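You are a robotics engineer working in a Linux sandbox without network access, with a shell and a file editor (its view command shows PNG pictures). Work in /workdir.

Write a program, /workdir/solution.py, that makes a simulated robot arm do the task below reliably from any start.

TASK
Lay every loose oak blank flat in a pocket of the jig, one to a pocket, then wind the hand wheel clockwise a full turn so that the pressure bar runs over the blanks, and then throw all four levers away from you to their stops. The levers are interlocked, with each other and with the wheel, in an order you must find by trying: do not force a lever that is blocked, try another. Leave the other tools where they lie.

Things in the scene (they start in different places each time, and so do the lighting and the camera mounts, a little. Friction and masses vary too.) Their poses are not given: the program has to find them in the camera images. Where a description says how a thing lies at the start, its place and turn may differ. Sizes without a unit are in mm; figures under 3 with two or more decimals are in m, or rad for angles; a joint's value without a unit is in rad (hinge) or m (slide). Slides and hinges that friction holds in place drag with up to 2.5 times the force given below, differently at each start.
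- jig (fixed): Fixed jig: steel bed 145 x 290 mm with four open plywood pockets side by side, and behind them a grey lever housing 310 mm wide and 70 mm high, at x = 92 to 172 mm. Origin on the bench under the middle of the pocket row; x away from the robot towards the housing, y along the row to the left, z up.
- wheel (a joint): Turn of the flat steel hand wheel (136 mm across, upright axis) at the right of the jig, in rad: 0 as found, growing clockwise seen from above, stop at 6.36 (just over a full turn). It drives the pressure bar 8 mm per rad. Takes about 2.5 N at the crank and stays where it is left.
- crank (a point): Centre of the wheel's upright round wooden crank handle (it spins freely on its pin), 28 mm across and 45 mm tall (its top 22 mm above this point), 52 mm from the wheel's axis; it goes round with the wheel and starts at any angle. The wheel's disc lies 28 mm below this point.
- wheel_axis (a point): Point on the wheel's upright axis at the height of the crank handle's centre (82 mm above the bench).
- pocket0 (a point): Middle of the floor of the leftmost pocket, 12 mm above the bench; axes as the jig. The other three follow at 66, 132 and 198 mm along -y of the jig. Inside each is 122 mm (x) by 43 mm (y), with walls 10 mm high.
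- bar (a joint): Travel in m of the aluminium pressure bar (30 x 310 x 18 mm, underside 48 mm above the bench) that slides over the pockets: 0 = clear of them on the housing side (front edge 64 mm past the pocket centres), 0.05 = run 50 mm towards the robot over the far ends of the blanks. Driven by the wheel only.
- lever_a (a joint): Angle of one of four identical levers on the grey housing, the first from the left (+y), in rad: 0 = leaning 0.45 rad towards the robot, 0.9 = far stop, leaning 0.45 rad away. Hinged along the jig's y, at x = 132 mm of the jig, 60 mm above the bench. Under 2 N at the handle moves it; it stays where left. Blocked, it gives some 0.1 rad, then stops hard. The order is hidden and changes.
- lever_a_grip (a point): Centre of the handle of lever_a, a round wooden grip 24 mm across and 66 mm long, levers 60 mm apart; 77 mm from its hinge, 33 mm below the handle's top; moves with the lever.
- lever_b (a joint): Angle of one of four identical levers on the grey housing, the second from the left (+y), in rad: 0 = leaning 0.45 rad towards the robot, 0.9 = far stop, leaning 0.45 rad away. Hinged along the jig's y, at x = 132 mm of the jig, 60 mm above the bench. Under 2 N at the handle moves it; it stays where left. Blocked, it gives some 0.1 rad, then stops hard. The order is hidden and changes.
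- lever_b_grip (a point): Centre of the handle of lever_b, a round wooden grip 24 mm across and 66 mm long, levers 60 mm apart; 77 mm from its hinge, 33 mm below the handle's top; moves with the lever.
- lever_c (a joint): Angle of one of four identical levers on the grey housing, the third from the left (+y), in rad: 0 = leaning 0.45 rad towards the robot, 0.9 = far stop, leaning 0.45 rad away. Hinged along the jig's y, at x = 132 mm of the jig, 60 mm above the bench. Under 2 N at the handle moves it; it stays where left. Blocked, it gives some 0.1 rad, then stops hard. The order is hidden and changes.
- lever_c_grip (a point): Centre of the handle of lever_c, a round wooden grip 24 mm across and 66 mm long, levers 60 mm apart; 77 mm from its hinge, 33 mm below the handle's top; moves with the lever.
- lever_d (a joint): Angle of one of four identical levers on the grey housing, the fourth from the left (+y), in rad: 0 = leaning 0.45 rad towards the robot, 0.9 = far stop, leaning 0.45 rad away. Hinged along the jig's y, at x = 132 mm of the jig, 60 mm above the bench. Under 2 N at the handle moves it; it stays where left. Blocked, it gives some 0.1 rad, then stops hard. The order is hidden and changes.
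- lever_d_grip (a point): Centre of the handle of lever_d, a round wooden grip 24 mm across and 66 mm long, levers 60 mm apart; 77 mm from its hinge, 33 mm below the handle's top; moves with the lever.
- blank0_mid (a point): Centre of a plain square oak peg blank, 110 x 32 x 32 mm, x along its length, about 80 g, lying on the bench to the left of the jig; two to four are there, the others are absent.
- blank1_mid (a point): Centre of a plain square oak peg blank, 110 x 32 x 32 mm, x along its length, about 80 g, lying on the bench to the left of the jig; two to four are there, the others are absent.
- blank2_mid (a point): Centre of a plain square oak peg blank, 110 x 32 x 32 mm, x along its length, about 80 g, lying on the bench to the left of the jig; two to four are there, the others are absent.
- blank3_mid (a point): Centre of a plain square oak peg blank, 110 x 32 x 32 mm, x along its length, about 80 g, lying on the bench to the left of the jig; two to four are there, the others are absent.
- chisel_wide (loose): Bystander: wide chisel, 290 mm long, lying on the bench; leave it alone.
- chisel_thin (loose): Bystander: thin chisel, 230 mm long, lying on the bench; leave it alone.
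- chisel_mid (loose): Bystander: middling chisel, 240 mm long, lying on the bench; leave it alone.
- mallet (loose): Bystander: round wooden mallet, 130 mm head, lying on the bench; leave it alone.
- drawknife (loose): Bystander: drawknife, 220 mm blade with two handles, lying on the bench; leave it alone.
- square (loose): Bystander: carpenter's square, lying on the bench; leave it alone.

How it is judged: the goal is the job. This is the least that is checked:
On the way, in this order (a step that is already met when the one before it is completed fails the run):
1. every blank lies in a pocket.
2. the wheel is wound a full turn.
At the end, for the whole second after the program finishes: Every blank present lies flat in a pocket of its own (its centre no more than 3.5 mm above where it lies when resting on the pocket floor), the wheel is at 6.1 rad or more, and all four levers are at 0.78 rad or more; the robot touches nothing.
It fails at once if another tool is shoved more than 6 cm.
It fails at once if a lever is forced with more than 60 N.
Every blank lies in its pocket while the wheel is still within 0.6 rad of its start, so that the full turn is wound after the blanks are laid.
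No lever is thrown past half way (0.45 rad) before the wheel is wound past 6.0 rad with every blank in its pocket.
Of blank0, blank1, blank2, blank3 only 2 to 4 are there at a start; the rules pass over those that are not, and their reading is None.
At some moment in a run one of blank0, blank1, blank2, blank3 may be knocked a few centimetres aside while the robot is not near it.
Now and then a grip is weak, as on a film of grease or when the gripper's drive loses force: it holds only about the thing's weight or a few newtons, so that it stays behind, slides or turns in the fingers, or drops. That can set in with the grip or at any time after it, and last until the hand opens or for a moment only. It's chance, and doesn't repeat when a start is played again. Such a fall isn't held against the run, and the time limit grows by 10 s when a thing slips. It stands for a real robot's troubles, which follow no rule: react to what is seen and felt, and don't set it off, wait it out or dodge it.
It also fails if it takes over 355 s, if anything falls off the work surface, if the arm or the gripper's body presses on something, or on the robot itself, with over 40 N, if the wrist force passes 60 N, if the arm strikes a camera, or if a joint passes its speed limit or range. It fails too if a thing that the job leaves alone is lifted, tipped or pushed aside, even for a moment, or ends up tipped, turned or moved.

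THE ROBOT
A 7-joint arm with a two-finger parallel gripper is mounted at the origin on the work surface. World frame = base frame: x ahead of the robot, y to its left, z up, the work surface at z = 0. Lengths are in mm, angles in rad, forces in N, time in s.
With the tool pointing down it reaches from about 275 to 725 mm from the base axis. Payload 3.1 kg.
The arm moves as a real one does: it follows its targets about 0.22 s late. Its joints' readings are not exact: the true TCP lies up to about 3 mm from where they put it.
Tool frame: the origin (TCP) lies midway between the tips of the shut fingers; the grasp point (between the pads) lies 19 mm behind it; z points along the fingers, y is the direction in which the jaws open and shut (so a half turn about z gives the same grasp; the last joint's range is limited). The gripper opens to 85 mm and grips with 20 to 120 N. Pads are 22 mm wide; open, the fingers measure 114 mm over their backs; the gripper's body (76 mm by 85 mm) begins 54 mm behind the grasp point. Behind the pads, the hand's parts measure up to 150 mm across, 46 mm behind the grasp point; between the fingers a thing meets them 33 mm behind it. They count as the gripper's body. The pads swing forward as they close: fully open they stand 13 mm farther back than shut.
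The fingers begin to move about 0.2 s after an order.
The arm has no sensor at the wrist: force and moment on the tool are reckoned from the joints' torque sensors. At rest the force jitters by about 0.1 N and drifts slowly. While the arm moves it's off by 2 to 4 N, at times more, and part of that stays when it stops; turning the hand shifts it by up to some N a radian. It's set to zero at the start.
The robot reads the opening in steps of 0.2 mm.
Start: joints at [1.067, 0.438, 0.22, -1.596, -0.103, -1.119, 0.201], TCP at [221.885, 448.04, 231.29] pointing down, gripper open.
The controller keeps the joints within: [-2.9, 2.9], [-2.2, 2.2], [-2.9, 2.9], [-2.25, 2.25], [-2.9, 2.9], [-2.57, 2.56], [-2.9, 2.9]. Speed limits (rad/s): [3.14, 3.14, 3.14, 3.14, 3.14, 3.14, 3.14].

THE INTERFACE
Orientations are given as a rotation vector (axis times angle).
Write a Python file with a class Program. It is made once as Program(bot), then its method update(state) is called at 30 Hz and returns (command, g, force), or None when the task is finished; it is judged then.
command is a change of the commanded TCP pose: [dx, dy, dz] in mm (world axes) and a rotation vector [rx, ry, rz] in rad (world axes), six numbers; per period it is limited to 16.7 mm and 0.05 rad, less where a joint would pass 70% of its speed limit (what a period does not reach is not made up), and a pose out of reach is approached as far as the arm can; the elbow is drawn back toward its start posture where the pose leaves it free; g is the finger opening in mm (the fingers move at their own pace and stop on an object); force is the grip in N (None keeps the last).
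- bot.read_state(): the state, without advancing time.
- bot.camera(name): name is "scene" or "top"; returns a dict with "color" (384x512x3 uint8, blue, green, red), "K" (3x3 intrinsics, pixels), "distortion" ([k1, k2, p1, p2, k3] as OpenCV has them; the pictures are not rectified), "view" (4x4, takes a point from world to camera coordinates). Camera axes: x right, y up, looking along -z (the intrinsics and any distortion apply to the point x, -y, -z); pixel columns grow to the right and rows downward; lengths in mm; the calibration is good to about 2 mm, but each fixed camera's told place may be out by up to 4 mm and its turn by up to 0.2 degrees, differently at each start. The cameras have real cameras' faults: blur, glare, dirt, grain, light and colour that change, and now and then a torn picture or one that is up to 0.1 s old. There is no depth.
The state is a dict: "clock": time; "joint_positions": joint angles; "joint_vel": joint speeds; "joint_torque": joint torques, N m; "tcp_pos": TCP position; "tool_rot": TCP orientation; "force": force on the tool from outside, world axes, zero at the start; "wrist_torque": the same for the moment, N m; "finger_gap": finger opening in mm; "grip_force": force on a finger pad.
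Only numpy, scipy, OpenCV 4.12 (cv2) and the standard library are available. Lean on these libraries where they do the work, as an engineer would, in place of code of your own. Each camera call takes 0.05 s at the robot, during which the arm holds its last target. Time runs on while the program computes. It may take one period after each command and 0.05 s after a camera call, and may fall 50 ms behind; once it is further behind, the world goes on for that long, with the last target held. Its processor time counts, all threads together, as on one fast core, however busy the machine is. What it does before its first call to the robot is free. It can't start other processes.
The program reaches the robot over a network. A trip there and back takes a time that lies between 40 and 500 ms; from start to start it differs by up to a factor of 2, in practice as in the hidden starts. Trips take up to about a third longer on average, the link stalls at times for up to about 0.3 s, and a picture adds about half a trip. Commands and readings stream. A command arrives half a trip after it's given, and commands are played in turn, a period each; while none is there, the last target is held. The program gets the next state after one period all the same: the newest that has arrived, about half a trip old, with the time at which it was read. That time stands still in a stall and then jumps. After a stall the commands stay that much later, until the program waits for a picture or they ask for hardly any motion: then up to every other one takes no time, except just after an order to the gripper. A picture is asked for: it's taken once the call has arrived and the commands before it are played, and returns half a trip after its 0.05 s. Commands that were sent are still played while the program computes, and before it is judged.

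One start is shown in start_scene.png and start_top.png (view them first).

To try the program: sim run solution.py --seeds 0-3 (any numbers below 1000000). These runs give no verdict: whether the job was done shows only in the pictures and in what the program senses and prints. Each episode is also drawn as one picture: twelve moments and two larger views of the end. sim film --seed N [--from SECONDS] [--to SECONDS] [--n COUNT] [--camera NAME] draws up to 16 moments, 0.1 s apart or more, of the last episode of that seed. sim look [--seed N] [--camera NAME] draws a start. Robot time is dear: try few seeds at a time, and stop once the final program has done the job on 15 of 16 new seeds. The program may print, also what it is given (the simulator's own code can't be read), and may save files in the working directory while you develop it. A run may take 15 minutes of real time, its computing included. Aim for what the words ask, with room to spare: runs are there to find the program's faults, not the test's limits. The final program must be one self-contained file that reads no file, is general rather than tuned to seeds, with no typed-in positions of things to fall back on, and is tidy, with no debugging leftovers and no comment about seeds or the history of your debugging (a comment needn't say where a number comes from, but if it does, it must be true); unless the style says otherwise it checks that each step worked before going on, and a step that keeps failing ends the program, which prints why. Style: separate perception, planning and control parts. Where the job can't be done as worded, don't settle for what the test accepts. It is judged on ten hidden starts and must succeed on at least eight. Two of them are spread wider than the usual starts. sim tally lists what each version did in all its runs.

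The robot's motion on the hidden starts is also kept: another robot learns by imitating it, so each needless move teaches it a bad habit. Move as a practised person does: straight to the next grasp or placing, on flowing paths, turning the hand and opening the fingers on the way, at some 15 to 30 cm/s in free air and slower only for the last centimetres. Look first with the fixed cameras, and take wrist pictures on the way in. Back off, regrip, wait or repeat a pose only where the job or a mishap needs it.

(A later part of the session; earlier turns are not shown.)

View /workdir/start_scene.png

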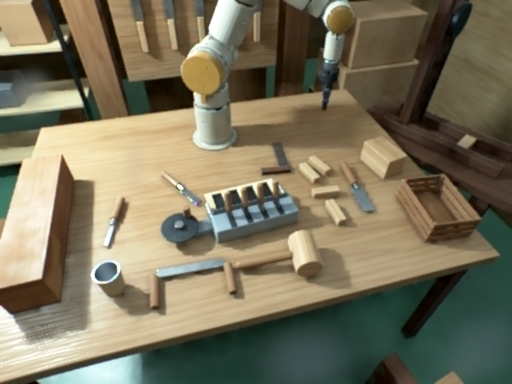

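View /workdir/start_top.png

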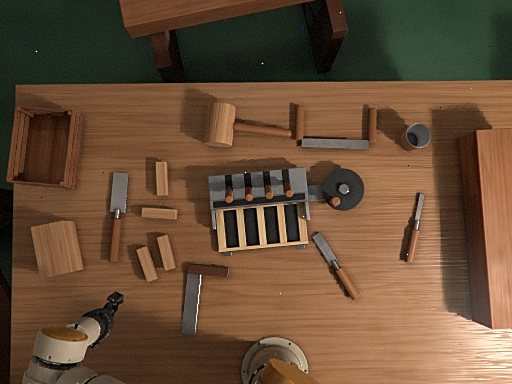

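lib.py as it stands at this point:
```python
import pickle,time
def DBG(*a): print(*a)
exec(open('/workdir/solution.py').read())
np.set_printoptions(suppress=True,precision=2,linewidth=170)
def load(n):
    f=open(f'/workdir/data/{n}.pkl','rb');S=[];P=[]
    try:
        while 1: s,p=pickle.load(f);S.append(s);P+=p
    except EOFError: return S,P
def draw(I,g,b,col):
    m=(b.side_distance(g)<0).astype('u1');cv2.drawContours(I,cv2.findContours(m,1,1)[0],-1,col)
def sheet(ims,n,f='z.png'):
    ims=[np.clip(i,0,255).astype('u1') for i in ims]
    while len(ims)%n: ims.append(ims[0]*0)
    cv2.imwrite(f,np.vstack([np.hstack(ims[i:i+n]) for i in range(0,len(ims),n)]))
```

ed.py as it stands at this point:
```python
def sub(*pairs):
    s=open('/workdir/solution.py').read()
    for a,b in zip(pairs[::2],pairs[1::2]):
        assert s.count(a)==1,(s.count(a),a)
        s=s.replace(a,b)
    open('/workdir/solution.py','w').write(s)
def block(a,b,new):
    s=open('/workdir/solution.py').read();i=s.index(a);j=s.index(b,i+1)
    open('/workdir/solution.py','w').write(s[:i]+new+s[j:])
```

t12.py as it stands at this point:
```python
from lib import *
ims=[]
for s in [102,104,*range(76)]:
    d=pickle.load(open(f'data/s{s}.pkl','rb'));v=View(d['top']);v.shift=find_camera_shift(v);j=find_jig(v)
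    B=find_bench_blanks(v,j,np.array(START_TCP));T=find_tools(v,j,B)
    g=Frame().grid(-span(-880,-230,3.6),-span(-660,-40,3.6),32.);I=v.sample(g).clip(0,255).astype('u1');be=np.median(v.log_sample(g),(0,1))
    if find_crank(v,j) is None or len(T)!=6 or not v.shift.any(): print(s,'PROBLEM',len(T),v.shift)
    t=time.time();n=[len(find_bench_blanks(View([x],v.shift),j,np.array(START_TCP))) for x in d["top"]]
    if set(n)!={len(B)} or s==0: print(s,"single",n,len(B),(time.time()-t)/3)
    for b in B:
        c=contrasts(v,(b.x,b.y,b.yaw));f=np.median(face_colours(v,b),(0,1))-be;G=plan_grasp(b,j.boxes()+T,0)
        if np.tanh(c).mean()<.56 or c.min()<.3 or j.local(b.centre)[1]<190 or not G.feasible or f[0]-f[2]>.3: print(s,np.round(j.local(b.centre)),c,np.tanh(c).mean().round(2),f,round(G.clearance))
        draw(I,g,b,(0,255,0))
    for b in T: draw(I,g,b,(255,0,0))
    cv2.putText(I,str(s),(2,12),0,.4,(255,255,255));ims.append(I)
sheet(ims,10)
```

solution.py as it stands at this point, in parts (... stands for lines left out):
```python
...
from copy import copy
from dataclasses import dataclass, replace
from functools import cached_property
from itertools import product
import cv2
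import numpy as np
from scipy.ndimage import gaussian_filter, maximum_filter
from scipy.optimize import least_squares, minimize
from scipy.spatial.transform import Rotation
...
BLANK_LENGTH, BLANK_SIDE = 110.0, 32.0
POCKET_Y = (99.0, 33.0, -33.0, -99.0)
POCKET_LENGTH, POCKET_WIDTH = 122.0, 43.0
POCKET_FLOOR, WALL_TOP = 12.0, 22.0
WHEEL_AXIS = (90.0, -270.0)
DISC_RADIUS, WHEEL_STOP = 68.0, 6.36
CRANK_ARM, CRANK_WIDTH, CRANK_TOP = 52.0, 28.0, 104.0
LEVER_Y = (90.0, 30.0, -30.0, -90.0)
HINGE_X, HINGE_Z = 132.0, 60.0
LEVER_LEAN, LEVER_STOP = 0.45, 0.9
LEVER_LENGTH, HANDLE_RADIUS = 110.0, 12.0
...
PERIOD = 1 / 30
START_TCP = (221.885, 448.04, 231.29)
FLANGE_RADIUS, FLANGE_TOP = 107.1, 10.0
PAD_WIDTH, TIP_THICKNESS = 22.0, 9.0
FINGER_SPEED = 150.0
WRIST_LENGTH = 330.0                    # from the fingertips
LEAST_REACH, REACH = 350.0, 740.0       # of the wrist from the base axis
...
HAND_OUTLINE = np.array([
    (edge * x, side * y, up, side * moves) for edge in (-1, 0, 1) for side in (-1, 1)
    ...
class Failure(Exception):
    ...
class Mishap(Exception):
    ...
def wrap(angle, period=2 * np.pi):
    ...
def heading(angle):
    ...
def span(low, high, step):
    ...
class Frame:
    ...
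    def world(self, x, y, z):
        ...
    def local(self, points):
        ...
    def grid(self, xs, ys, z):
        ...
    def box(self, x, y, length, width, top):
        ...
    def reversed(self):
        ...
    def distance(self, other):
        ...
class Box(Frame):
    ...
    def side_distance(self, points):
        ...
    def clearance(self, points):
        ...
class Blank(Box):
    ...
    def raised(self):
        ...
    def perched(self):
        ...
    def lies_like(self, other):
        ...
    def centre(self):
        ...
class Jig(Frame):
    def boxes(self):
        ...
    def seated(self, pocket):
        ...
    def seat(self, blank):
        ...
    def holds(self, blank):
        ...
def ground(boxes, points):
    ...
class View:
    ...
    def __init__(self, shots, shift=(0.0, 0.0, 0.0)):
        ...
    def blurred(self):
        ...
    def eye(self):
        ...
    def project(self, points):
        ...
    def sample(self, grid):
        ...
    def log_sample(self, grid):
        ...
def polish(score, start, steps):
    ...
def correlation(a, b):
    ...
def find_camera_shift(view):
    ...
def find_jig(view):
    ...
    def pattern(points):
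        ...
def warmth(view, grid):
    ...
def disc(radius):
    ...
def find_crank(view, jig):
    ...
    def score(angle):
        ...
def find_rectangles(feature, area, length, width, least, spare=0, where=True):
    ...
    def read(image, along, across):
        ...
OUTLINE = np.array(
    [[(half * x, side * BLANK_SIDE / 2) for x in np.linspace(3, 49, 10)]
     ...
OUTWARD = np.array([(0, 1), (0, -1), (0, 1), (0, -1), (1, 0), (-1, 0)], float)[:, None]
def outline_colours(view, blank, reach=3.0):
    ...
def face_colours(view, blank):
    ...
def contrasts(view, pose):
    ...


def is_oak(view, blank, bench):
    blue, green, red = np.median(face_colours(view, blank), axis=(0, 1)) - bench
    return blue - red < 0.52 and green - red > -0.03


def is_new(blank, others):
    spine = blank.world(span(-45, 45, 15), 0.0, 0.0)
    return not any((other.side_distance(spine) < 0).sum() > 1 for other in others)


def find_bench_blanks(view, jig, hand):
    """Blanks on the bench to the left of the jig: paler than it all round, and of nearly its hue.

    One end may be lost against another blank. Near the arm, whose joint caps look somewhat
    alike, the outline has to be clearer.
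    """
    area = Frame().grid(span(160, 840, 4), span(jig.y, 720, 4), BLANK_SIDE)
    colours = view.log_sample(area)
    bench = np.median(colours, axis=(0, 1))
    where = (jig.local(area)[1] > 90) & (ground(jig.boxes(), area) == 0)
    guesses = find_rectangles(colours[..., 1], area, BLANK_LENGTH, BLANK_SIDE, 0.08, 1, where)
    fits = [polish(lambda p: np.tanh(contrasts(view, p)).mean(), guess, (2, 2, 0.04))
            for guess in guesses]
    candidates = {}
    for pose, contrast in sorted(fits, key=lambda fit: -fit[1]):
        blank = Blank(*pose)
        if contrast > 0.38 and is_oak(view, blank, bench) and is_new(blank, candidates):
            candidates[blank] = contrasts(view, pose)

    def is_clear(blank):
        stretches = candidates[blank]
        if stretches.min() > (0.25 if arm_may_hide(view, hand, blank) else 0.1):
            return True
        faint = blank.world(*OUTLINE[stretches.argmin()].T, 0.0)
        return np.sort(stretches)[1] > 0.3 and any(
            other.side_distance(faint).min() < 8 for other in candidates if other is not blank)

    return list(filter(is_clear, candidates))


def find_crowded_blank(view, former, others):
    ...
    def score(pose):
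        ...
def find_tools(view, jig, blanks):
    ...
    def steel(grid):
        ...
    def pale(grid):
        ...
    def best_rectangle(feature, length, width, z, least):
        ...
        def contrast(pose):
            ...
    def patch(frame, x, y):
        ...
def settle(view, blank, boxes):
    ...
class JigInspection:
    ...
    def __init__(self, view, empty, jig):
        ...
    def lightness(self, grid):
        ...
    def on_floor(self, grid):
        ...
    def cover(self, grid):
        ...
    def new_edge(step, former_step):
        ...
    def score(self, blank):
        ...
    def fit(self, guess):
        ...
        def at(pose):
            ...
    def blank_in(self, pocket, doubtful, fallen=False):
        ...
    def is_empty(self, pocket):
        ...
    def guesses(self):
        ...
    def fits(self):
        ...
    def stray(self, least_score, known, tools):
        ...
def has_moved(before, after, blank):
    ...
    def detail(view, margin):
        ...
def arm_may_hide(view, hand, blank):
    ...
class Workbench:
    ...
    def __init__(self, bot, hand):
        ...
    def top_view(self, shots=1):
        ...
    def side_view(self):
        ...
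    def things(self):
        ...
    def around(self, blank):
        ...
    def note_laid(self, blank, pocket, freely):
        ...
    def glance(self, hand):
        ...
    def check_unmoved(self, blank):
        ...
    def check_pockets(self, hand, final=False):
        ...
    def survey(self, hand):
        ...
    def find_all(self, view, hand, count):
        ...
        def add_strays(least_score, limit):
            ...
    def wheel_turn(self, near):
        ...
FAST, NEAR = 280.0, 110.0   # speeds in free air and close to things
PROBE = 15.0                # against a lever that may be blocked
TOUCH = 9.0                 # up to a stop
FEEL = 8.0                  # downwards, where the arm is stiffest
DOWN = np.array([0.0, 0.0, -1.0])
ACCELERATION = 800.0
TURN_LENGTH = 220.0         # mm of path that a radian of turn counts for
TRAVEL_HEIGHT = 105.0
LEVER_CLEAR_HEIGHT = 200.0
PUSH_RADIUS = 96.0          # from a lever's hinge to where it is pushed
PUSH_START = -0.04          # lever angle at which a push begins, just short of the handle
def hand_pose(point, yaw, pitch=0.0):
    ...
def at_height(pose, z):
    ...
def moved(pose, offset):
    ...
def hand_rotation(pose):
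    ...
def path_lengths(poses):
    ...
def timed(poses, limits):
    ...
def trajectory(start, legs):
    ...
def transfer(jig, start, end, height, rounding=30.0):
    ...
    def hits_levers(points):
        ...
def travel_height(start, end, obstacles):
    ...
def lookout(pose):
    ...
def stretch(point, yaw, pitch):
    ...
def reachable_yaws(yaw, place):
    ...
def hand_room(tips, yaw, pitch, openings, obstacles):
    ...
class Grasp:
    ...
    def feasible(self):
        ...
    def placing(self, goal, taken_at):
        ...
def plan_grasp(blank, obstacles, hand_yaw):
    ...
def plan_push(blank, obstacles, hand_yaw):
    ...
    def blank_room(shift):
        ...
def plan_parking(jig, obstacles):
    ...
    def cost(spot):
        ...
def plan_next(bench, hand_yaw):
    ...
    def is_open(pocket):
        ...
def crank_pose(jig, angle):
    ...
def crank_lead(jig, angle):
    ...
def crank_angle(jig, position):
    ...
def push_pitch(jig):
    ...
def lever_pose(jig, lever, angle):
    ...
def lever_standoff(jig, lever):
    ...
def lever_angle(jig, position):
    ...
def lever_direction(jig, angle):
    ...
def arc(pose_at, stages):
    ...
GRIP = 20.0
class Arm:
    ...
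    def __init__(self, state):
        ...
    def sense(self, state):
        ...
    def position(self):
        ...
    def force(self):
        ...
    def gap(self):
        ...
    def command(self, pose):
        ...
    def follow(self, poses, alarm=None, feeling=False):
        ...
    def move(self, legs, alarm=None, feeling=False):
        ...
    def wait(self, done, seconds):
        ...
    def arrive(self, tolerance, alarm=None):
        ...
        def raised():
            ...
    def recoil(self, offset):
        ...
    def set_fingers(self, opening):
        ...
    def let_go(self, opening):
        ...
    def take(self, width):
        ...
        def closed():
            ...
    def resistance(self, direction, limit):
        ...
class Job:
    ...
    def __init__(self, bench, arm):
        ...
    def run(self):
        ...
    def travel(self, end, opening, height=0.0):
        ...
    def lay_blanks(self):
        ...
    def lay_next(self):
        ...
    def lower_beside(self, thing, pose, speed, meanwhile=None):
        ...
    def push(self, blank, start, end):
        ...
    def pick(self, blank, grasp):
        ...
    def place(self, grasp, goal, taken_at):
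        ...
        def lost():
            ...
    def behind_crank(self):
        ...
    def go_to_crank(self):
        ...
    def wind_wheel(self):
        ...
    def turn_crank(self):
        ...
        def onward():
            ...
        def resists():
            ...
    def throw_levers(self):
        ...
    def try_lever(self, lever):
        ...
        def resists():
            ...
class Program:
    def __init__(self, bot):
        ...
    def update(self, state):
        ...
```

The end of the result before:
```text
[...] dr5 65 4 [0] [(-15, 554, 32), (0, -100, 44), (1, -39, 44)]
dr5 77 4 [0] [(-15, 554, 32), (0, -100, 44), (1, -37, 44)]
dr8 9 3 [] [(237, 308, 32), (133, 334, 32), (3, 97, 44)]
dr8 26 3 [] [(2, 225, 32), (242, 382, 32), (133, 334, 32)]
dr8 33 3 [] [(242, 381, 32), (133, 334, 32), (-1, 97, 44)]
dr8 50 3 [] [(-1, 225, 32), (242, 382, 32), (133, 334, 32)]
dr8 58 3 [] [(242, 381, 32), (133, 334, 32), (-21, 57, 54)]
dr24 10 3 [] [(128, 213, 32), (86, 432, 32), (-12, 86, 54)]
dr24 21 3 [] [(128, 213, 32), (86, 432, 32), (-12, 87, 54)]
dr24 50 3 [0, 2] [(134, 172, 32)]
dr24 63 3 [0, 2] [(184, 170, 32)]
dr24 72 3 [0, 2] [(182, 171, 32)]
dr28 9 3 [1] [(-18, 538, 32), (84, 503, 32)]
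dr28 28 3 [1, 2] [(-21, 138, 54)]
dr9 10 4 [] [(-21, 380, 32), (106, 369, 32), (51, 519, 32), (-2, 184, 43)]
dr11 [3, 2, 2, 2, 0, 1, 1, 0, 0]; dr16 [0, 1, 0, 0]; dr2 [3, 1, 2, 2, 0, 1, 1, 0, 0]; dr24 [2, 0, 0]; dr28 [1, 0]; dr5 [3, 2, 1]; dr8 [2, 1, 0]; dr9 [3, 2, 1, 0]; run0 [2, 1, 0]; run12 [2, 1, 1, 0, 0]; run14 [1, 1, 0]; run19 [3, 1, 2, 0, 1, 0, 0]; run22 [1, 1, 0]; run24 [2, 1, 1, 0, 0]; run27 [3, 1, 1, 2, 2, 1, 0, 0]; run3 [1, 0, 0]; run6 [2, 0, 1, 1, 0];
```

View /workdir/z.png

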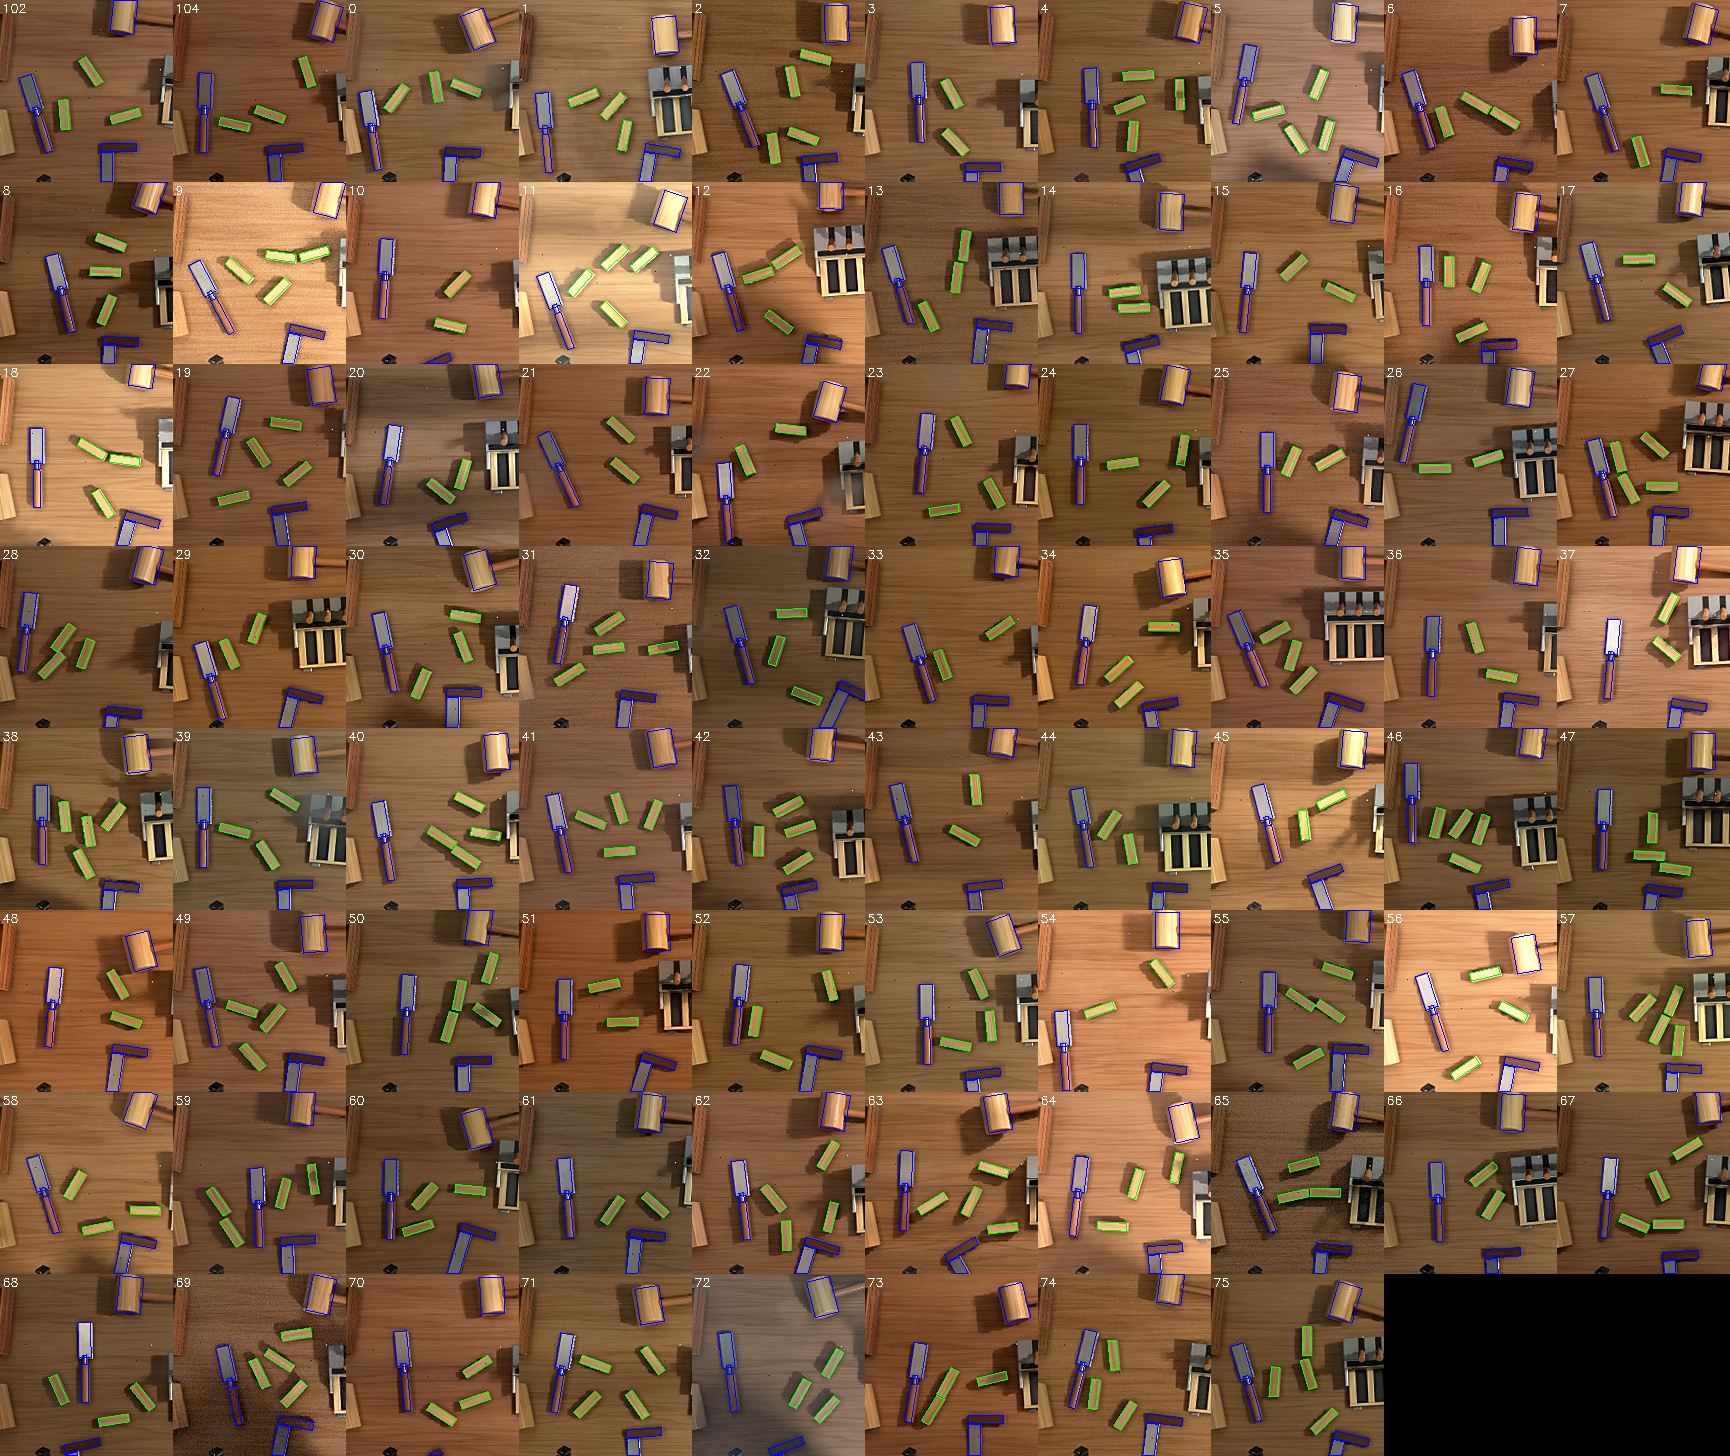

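```bash
cd /workdir; cat > t14.py <<'E'
from lib import *
d=pickle.load(open('data/s13.pkl','rb'));v=View(d['top']);v.shift=find_camera_shift(v);j=find_jig(v);w=View(d['top'][:1],v.shift)
for b in find_bench_blanks(w,j,np.array(START_TCP)): c=contrasts(w,(b.x,b.y,b.yaw));print(np.round(j.local(b.centre)),round(b.yaw,2),c,np.tanh(c).mean())
E
python3 t14.py
```

```text
[157. 241.] 3.01 [0.93 1.33 1.46 1.3  1.3  0.67] 0.80053705
[-90. 387.] 0.44 [1.32 0.68 1.46 0.77 1.38 0.75] 0.7528351
[ 43. 276.] 3.01 [0.76 1.3  0.66 1.42 0.75 1.52] 0.75265795
[164. 158.] 1.58 [0.27 0.19 0.14 1.02 0.44 1.27] 0.43919238
```

```bash
cd /workdir; python3 - <<'E'
from ed import *
sub('''        if contrast > 0.38 and is_oak(view, blank, bench) and is_new(blank, candidates):''','''        if contrast > 0.4 and is_oak(view, blank, bench) and is_new(blank, [*candidates, *tall]):''',
'    candidates = {}\n','    tall = [box for box in jig.boxes() if box.top > 60]\n    candidates = {}\n',
'def is_new(blank, others):\n','def is_new(blank, others):\n    """Whether the blank lies where none of the other things does."""\n')
E
python3 t14.py; python3 t12.py | grep -e single -e PROBLEM; sim run solution.py --seeds 200-207 | grep -v -e drawn -e printed
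```

```text
[157. 241.] 3.01 [0.93 1.33 1.46 1.3  1.3  0.67] 0.80053705
[-90. 387.] 0.44 [1.32 0.68 1.46 0.77 1.38 0.75] 0.7528351
[ 43. 276.] 3.01 [0.76 1.3  0.66 1.42 0.75 1.52] 0.75265795
0 single [3, 3, 3] 3 0.1885512669881185
seed 200: ran (62.96 s, 0.7 s of it while the program computed)
  peaks (forces smoothed over 0.04 s; joint_speed as a share of its limit): {'wrist_N': 24.77, 'joint_speed': 0.48}
    Done: 2 blanks laid, wheel wound 6.36 rad, four levers thrown.
seed 201: ran (80.6 s, 1.02 s of it while the program computed)
  peaks (forces smoothed over 0.04 s; joint_speed as a share of its limit): {'wrist_N': 30.46, 'joint_speed': 0.49}
    Looking again: the blank is no longer where it was.
    Done: 4 blanks laid, wheel wound 6.37 rad, four levers thrown.
seed 202: ran (82.13 s, 0.78 s of it while the program computed)
  peaks (forces smoothed over 0.04 s; joint_speed as a share of its limit): {'wrist_N': 26.98, 'joint_speed': 0.37}
    Done: 4 blanks laid, wheel wound 6.37 rad, four levers thrown.
seed 203: ran (70.59 s, 0.78 s of it while the program computed)
  peaks (forces smoothed over 0.04 s; joint_speed as a share of its limit): {'wrist_N': 26.61, 'joint_speed': 0.26}
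    A blank has moved by 45 mm.
    Done: 3 blanks laid, wheel wound 6.37 rad, four levers thrown.
seed 204: ran (80.36 s, 0.92 s of it while the program computed)
  peaks (forces smoothed over 0.04 s; joint_speed as a share of its limit): {'wrist_N': 25.79, 'joint_speed': 0.48}
    Done: 4 blanks laid, wheel wound 6.35 rad, four levers thrown.
seed 205: ran (83.28 s, 1.77 s of it while the program computed)
  peaks (forces smoothed over 0.04 s; joint_speed as a share of its limit): {'wrist_N': 22.66, 'joint_speed': 0.49}
    Looking again: a blank is not seen in its pocket.
    Done: 2 blanks laid, wheel wound 6.37 rad, four levers thrown.
seed 206: ran (56.49 s, 0.65 s of it while the program computed)
  peaks (forces smoothed over 0.04 s; joint_speed as a share of its limit): {'wrist_N': 24.47, 'joint_speed': 0.36}
    Done: 2 blanks laid, wheel wound 6.36 rad, four levers thrown.
seed 207: ran (65.15 s, 0.77 s of it while the program computed)
  peaks (forces smoothed over 0.04 s; joint_speed as a share of its limit): {'wrist_N': 28.55, 'joint_speed': 0.37}
    Done: 3 blanks laid, wheel wound 6.36 rad, four levers thrown.
8 run
```

```bash
cd /workdir; sim run solution.py --seeds 208-215 | grep -v -e drawn -e printed; sim film --seed 205 --from 0 --to 45 --n 16 --camera top; cp $(ls -t pics/part_*_205.png | head -1) f205.png; python3 - <<'E'
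import cv2,glob,numpy as np
ims=[]
for s in range(200,216):
    I=cv2.imread(glob.glob(f'pics/film_*_{s}.png')[0])[760:1060,80:530].copy();cv2.putText(I,str(s),(2,14),0,.5,(255,255,255));ims.append(I)
cv2.imwrite('z.png',np.vstack([np.hstack(ims[i:i+4]) for i in range(0,16,4)]))
E
```

View /workdir/z.png

View /workdir/f205.png

```text
seed 208: ran (62.7 s, 0.85 s of it while the program computed)
  peaks (forces smoothed over 0.04 s; joint_speed as a share of its limit): {'wrist_N': 24.85, 'joint_speed': 0.32}
    Done: 2 blanks laid, wheel wound 6.35 rad, four levers thrown.
seed 209: ran (72.03 s, 0.98 s of it while the program computed)
  peaks (forces smoothed over 0.04 s; joint_speed as a share of its limit): {'wrist_N': 26.6, 'joint_speed': 0.38}
    Done: 3 blanks laid, wheel wound 6.35 rad, four levers thrown.
seed 210: ran (66.95 s, 0.78 s of it while the program computed)
  peaks (forces smoothed over 0.04 s; joint_speed as a share of its limit): {'wrist_N': 29.16, 'joint_speed': 0.32}
    Done: 2 blanks laid, wheel wound 6.37 rad, four levers thrown.
seed 211: ran (76.36 s, 0.81 s of it while the program computed)
  peaks (forces smoothed over 0.04 s; joint_speed as a share of its limit): {'wrist_N': 21.07, 'joint_speed': 0.34}
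    Done: 4 blanks laid, wheel wound 6.35 rad, four levers thrown.
seed 212: ran (88.47 s, 0.92 s of it while the program computed)
  peaks (forces smoothed over 0.04 s; joint_speed as a share of its limit): {'wrist_N': 19.93, 'joint_speed': 0.45}
    Done: 4 blanks laid, wheel wound 6.34 rad, four levers thrown.
seed 213: ran (73.55 s, 0.76 s of it while the program computed)
  peaks (forces smoothed over 0.04 s; joint_speed as a share of its limit): {'wrist_N': 24.02, 'joint_speed': 0.4}
    Done: 4 blanks laid, wheel wound 6.36 rad, four levers thrown.
seed 214: ran (84.93 s, 0.82 s of it while the program computed)
  peaks (forces smoothed over 0.04 s; joint_speed as a share of its limit): {'wrist_N': 28.93, 'joint_speed': 0.49}
    Done: 4 blanks laid, wheel wound 6.36 rad, four levers thrown.
seed 215: ran (81.9 s, 1.13 s of it while the program computed)
  peaks (forces smoothed over 0.04 s; joint_speed as a share of its limit): {'wrist_N': 23.76, 'joint_speed': 0.4}
    Looking again: the blank slipped from the fingers.
    Done: 4 blanks laid, wheel wound 6.37 rad, four levers thrown.
8 run
picture: /workdir/pics/part_2_205.png
```

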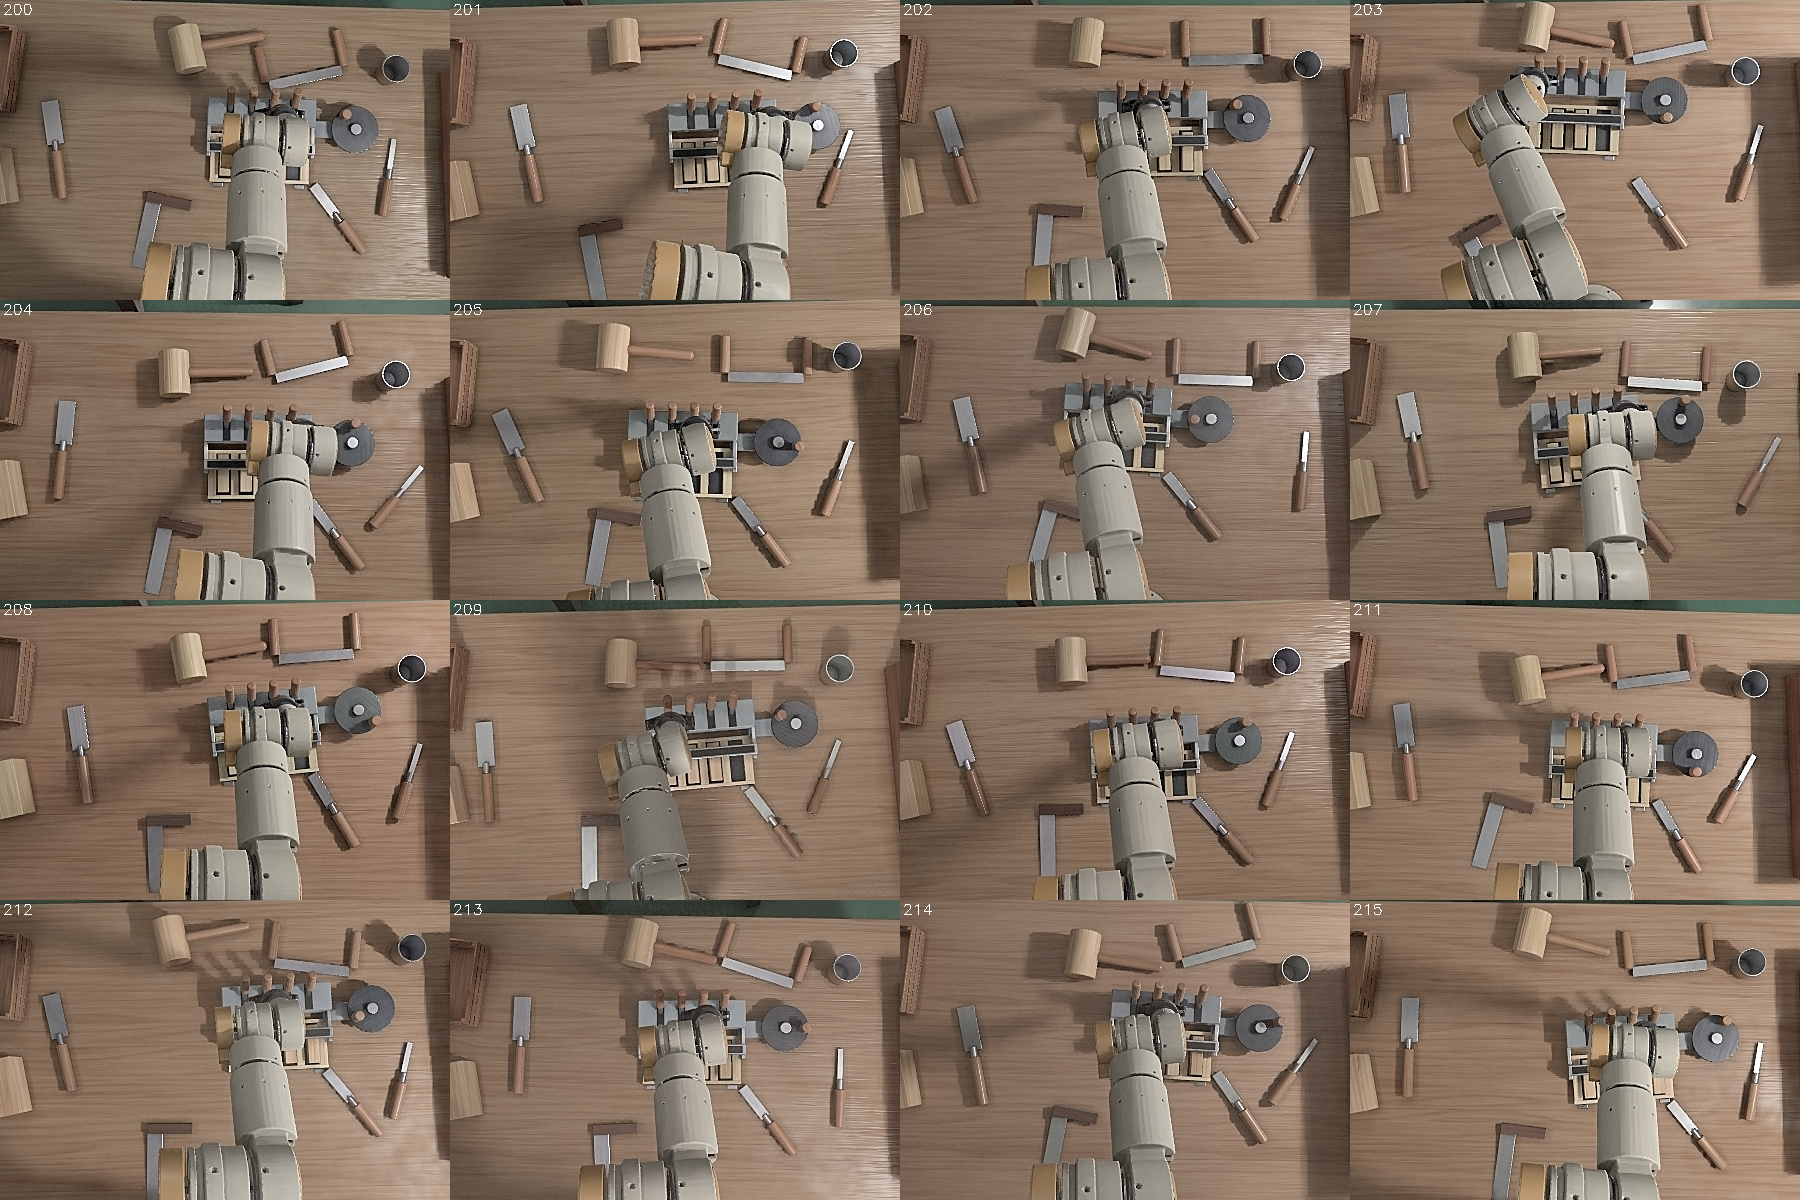

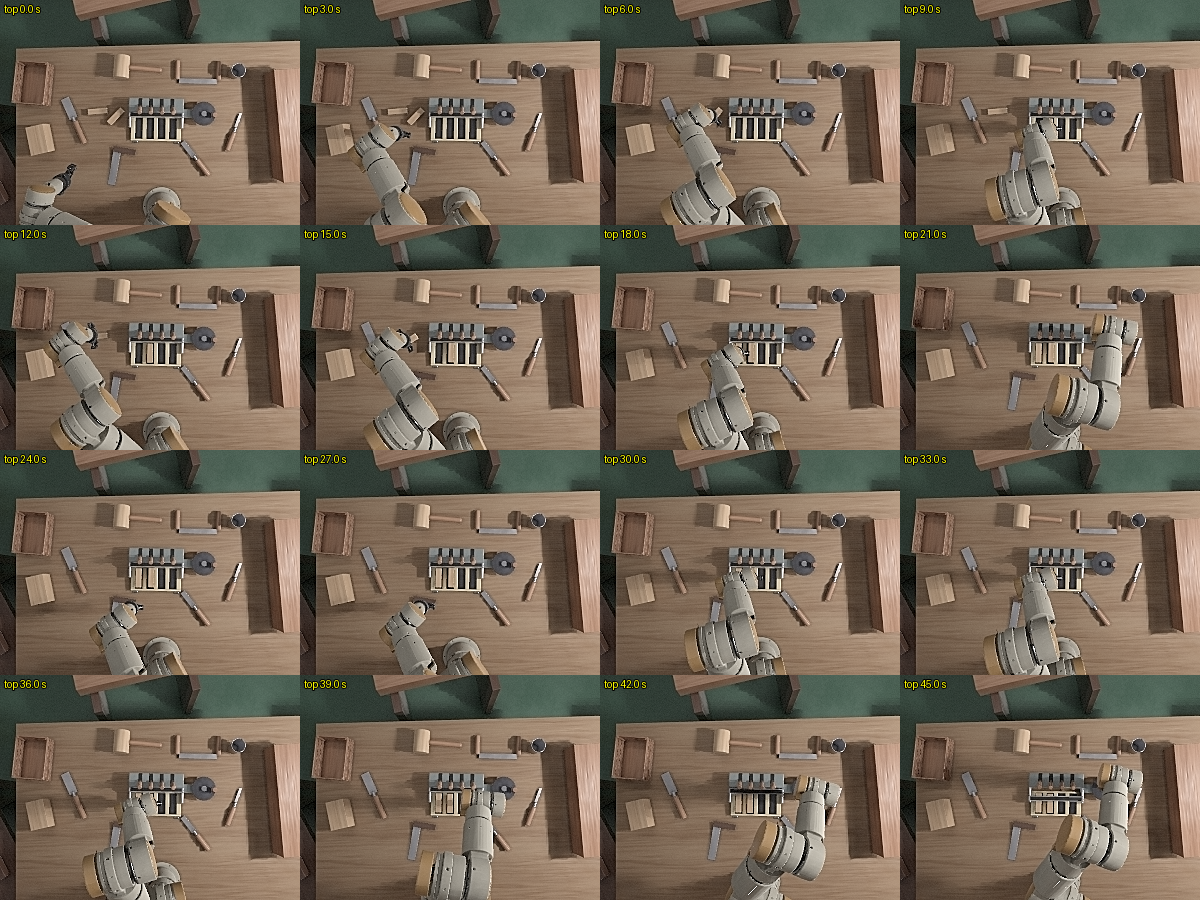

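```bash
cd /workdir; python3 - <<'E'
import cv2,glob,numpy as np
ims=[]
for s in range(200,216):
    F=cv2.imread(glob.glob(f'pics/film_*_{s}.png')[0]);a,b=F[:225,:300],F[450:675,900:]
    d=cv2.absdiff(a,b).max(2);I=(b*.7).astype('u1');I[d>45]=(0,0,255);ims.append(cv2.resize(I[50:200,30:280],None,fx=1.8,fy=1.8))
cv2.imwrite('z.png',np.vstack([np.hstack(ims[i:i+4]) for i in range(0,16,4)]))
E
grep -n -i -E 'DBG|seed|open\(|pickle' solution.py; grep -E '^(import|from)' solution.py; sim tally | tail -8
```

View /workdir/z.png

```text
1020:    def is_open(pocket):
from copy import copy
from dataclasses import dataclass, replace
from functools import cached_property
from itertools import product
import cv2
import numpy as np
from scipy.ndimage import gaussian_filter, maximum_filter
from scipy.optimize import least_squares, minimize
from scipy.spatial.transform import Rotation
version 8, dev.py: 4 runs, on seeds 6,12,19,24; peak wrist force 29 N, highest fall 4 mm, largest shift of a thing to be left alone 8 mm
version 9, dev.py: 4 runs, on seeds 6,12,14,22; peak wrist force 0 N, highest fall 0 mm, largest shift of a thing to be left alone 0 mm
version 10, dev.py: 4 runs, on seeds 6,12,14,22; peak wrist force 33 N, highest fall 1 mm, largest shift of a thing to be left alone 1 mm
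version 11, dev.py: 4 runs, on seeds 2,8,11,16; peak wrist force 37 N, highest fall 82 mm, largest shift of a thing to be left alone 0 mm
version 12, dev.py: 4 runs, on seeds 8-9,24,28; peak wrist force 60 N, highest fall 45 mm, largest shift of a thing to be left alone 0 mm
version 13, dev.py: 4 runs, on seeds 5,8,24,28; peak wrist force 61 N, highest fall 54 mm, largest shift of a thing to be left alone 0 mm
version 14, solution.py: 8 runs, on seeds 100-107; peak wrist force 62 N, highest fall 1 mm, largest shift of a thing to be left alone 0 mm
version 15, solution.py as it stands: 16 runs, on seeds 200-215; peak wrist force 30 N, highest fall 1 mm, largest shift of a thing to be left alone 0 mm
```

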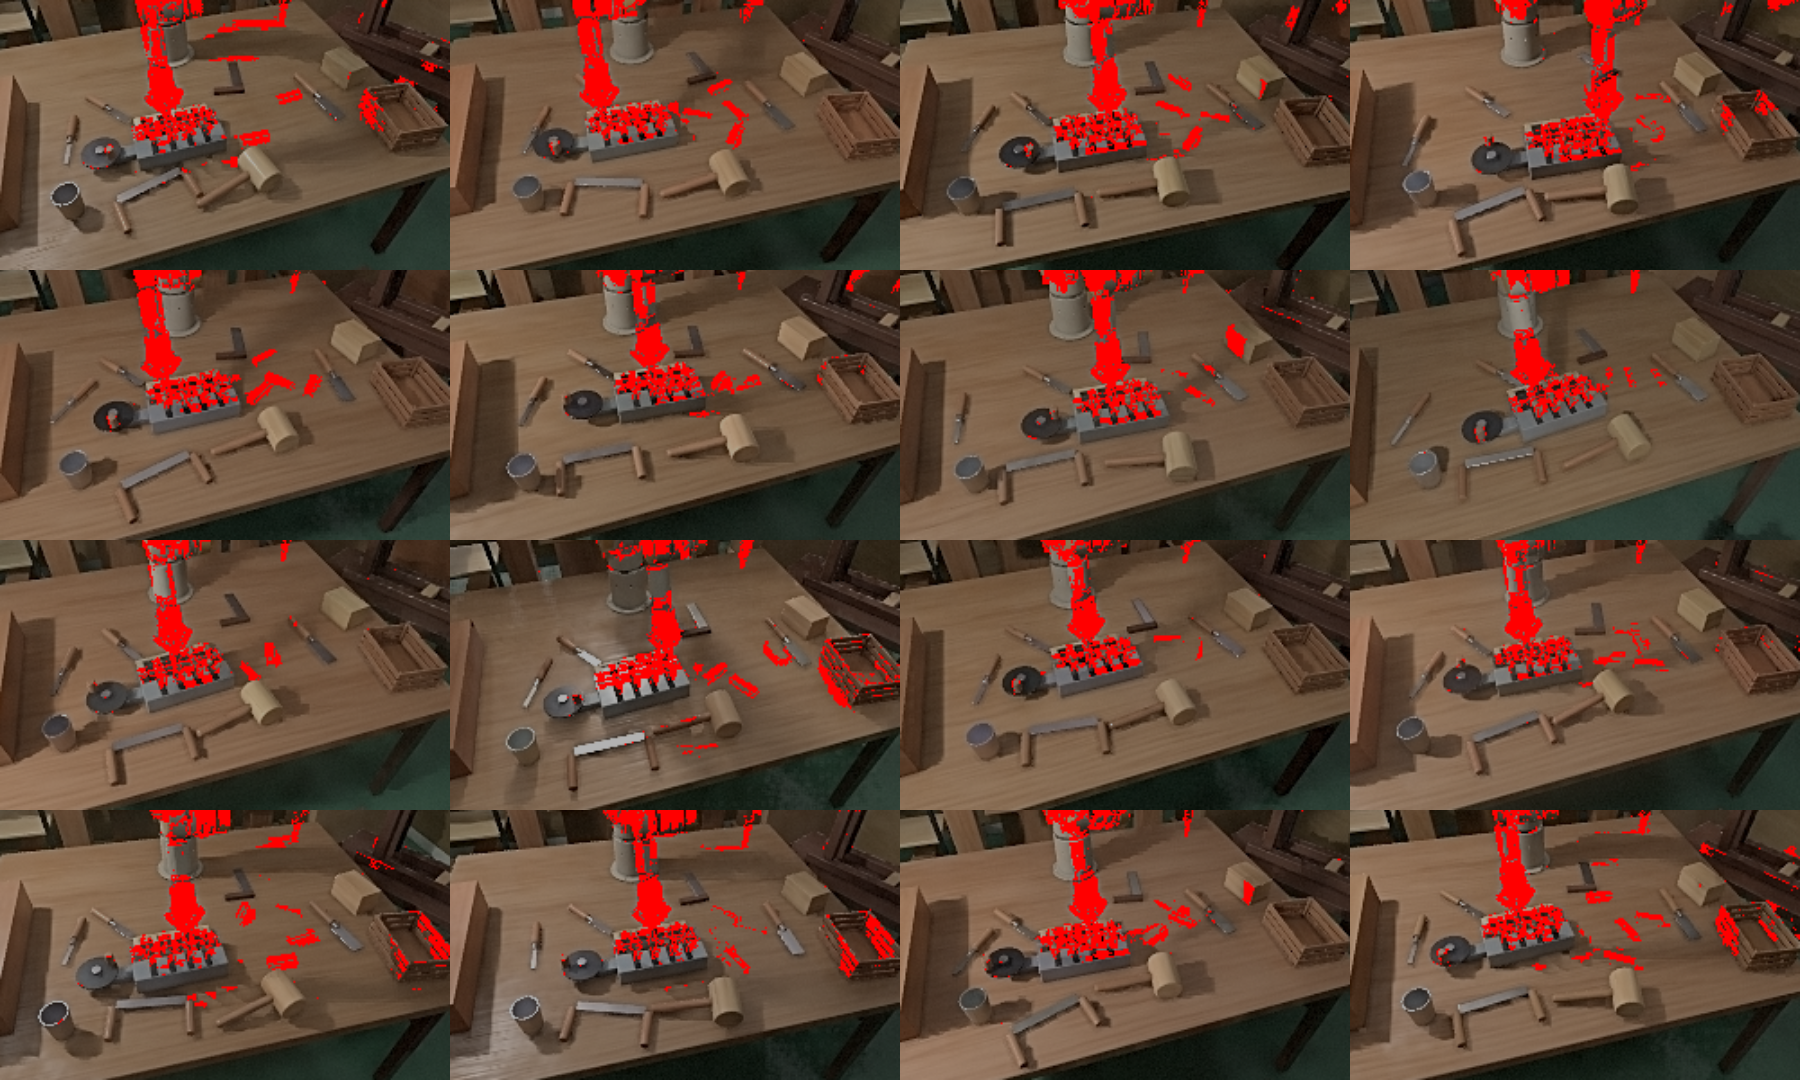

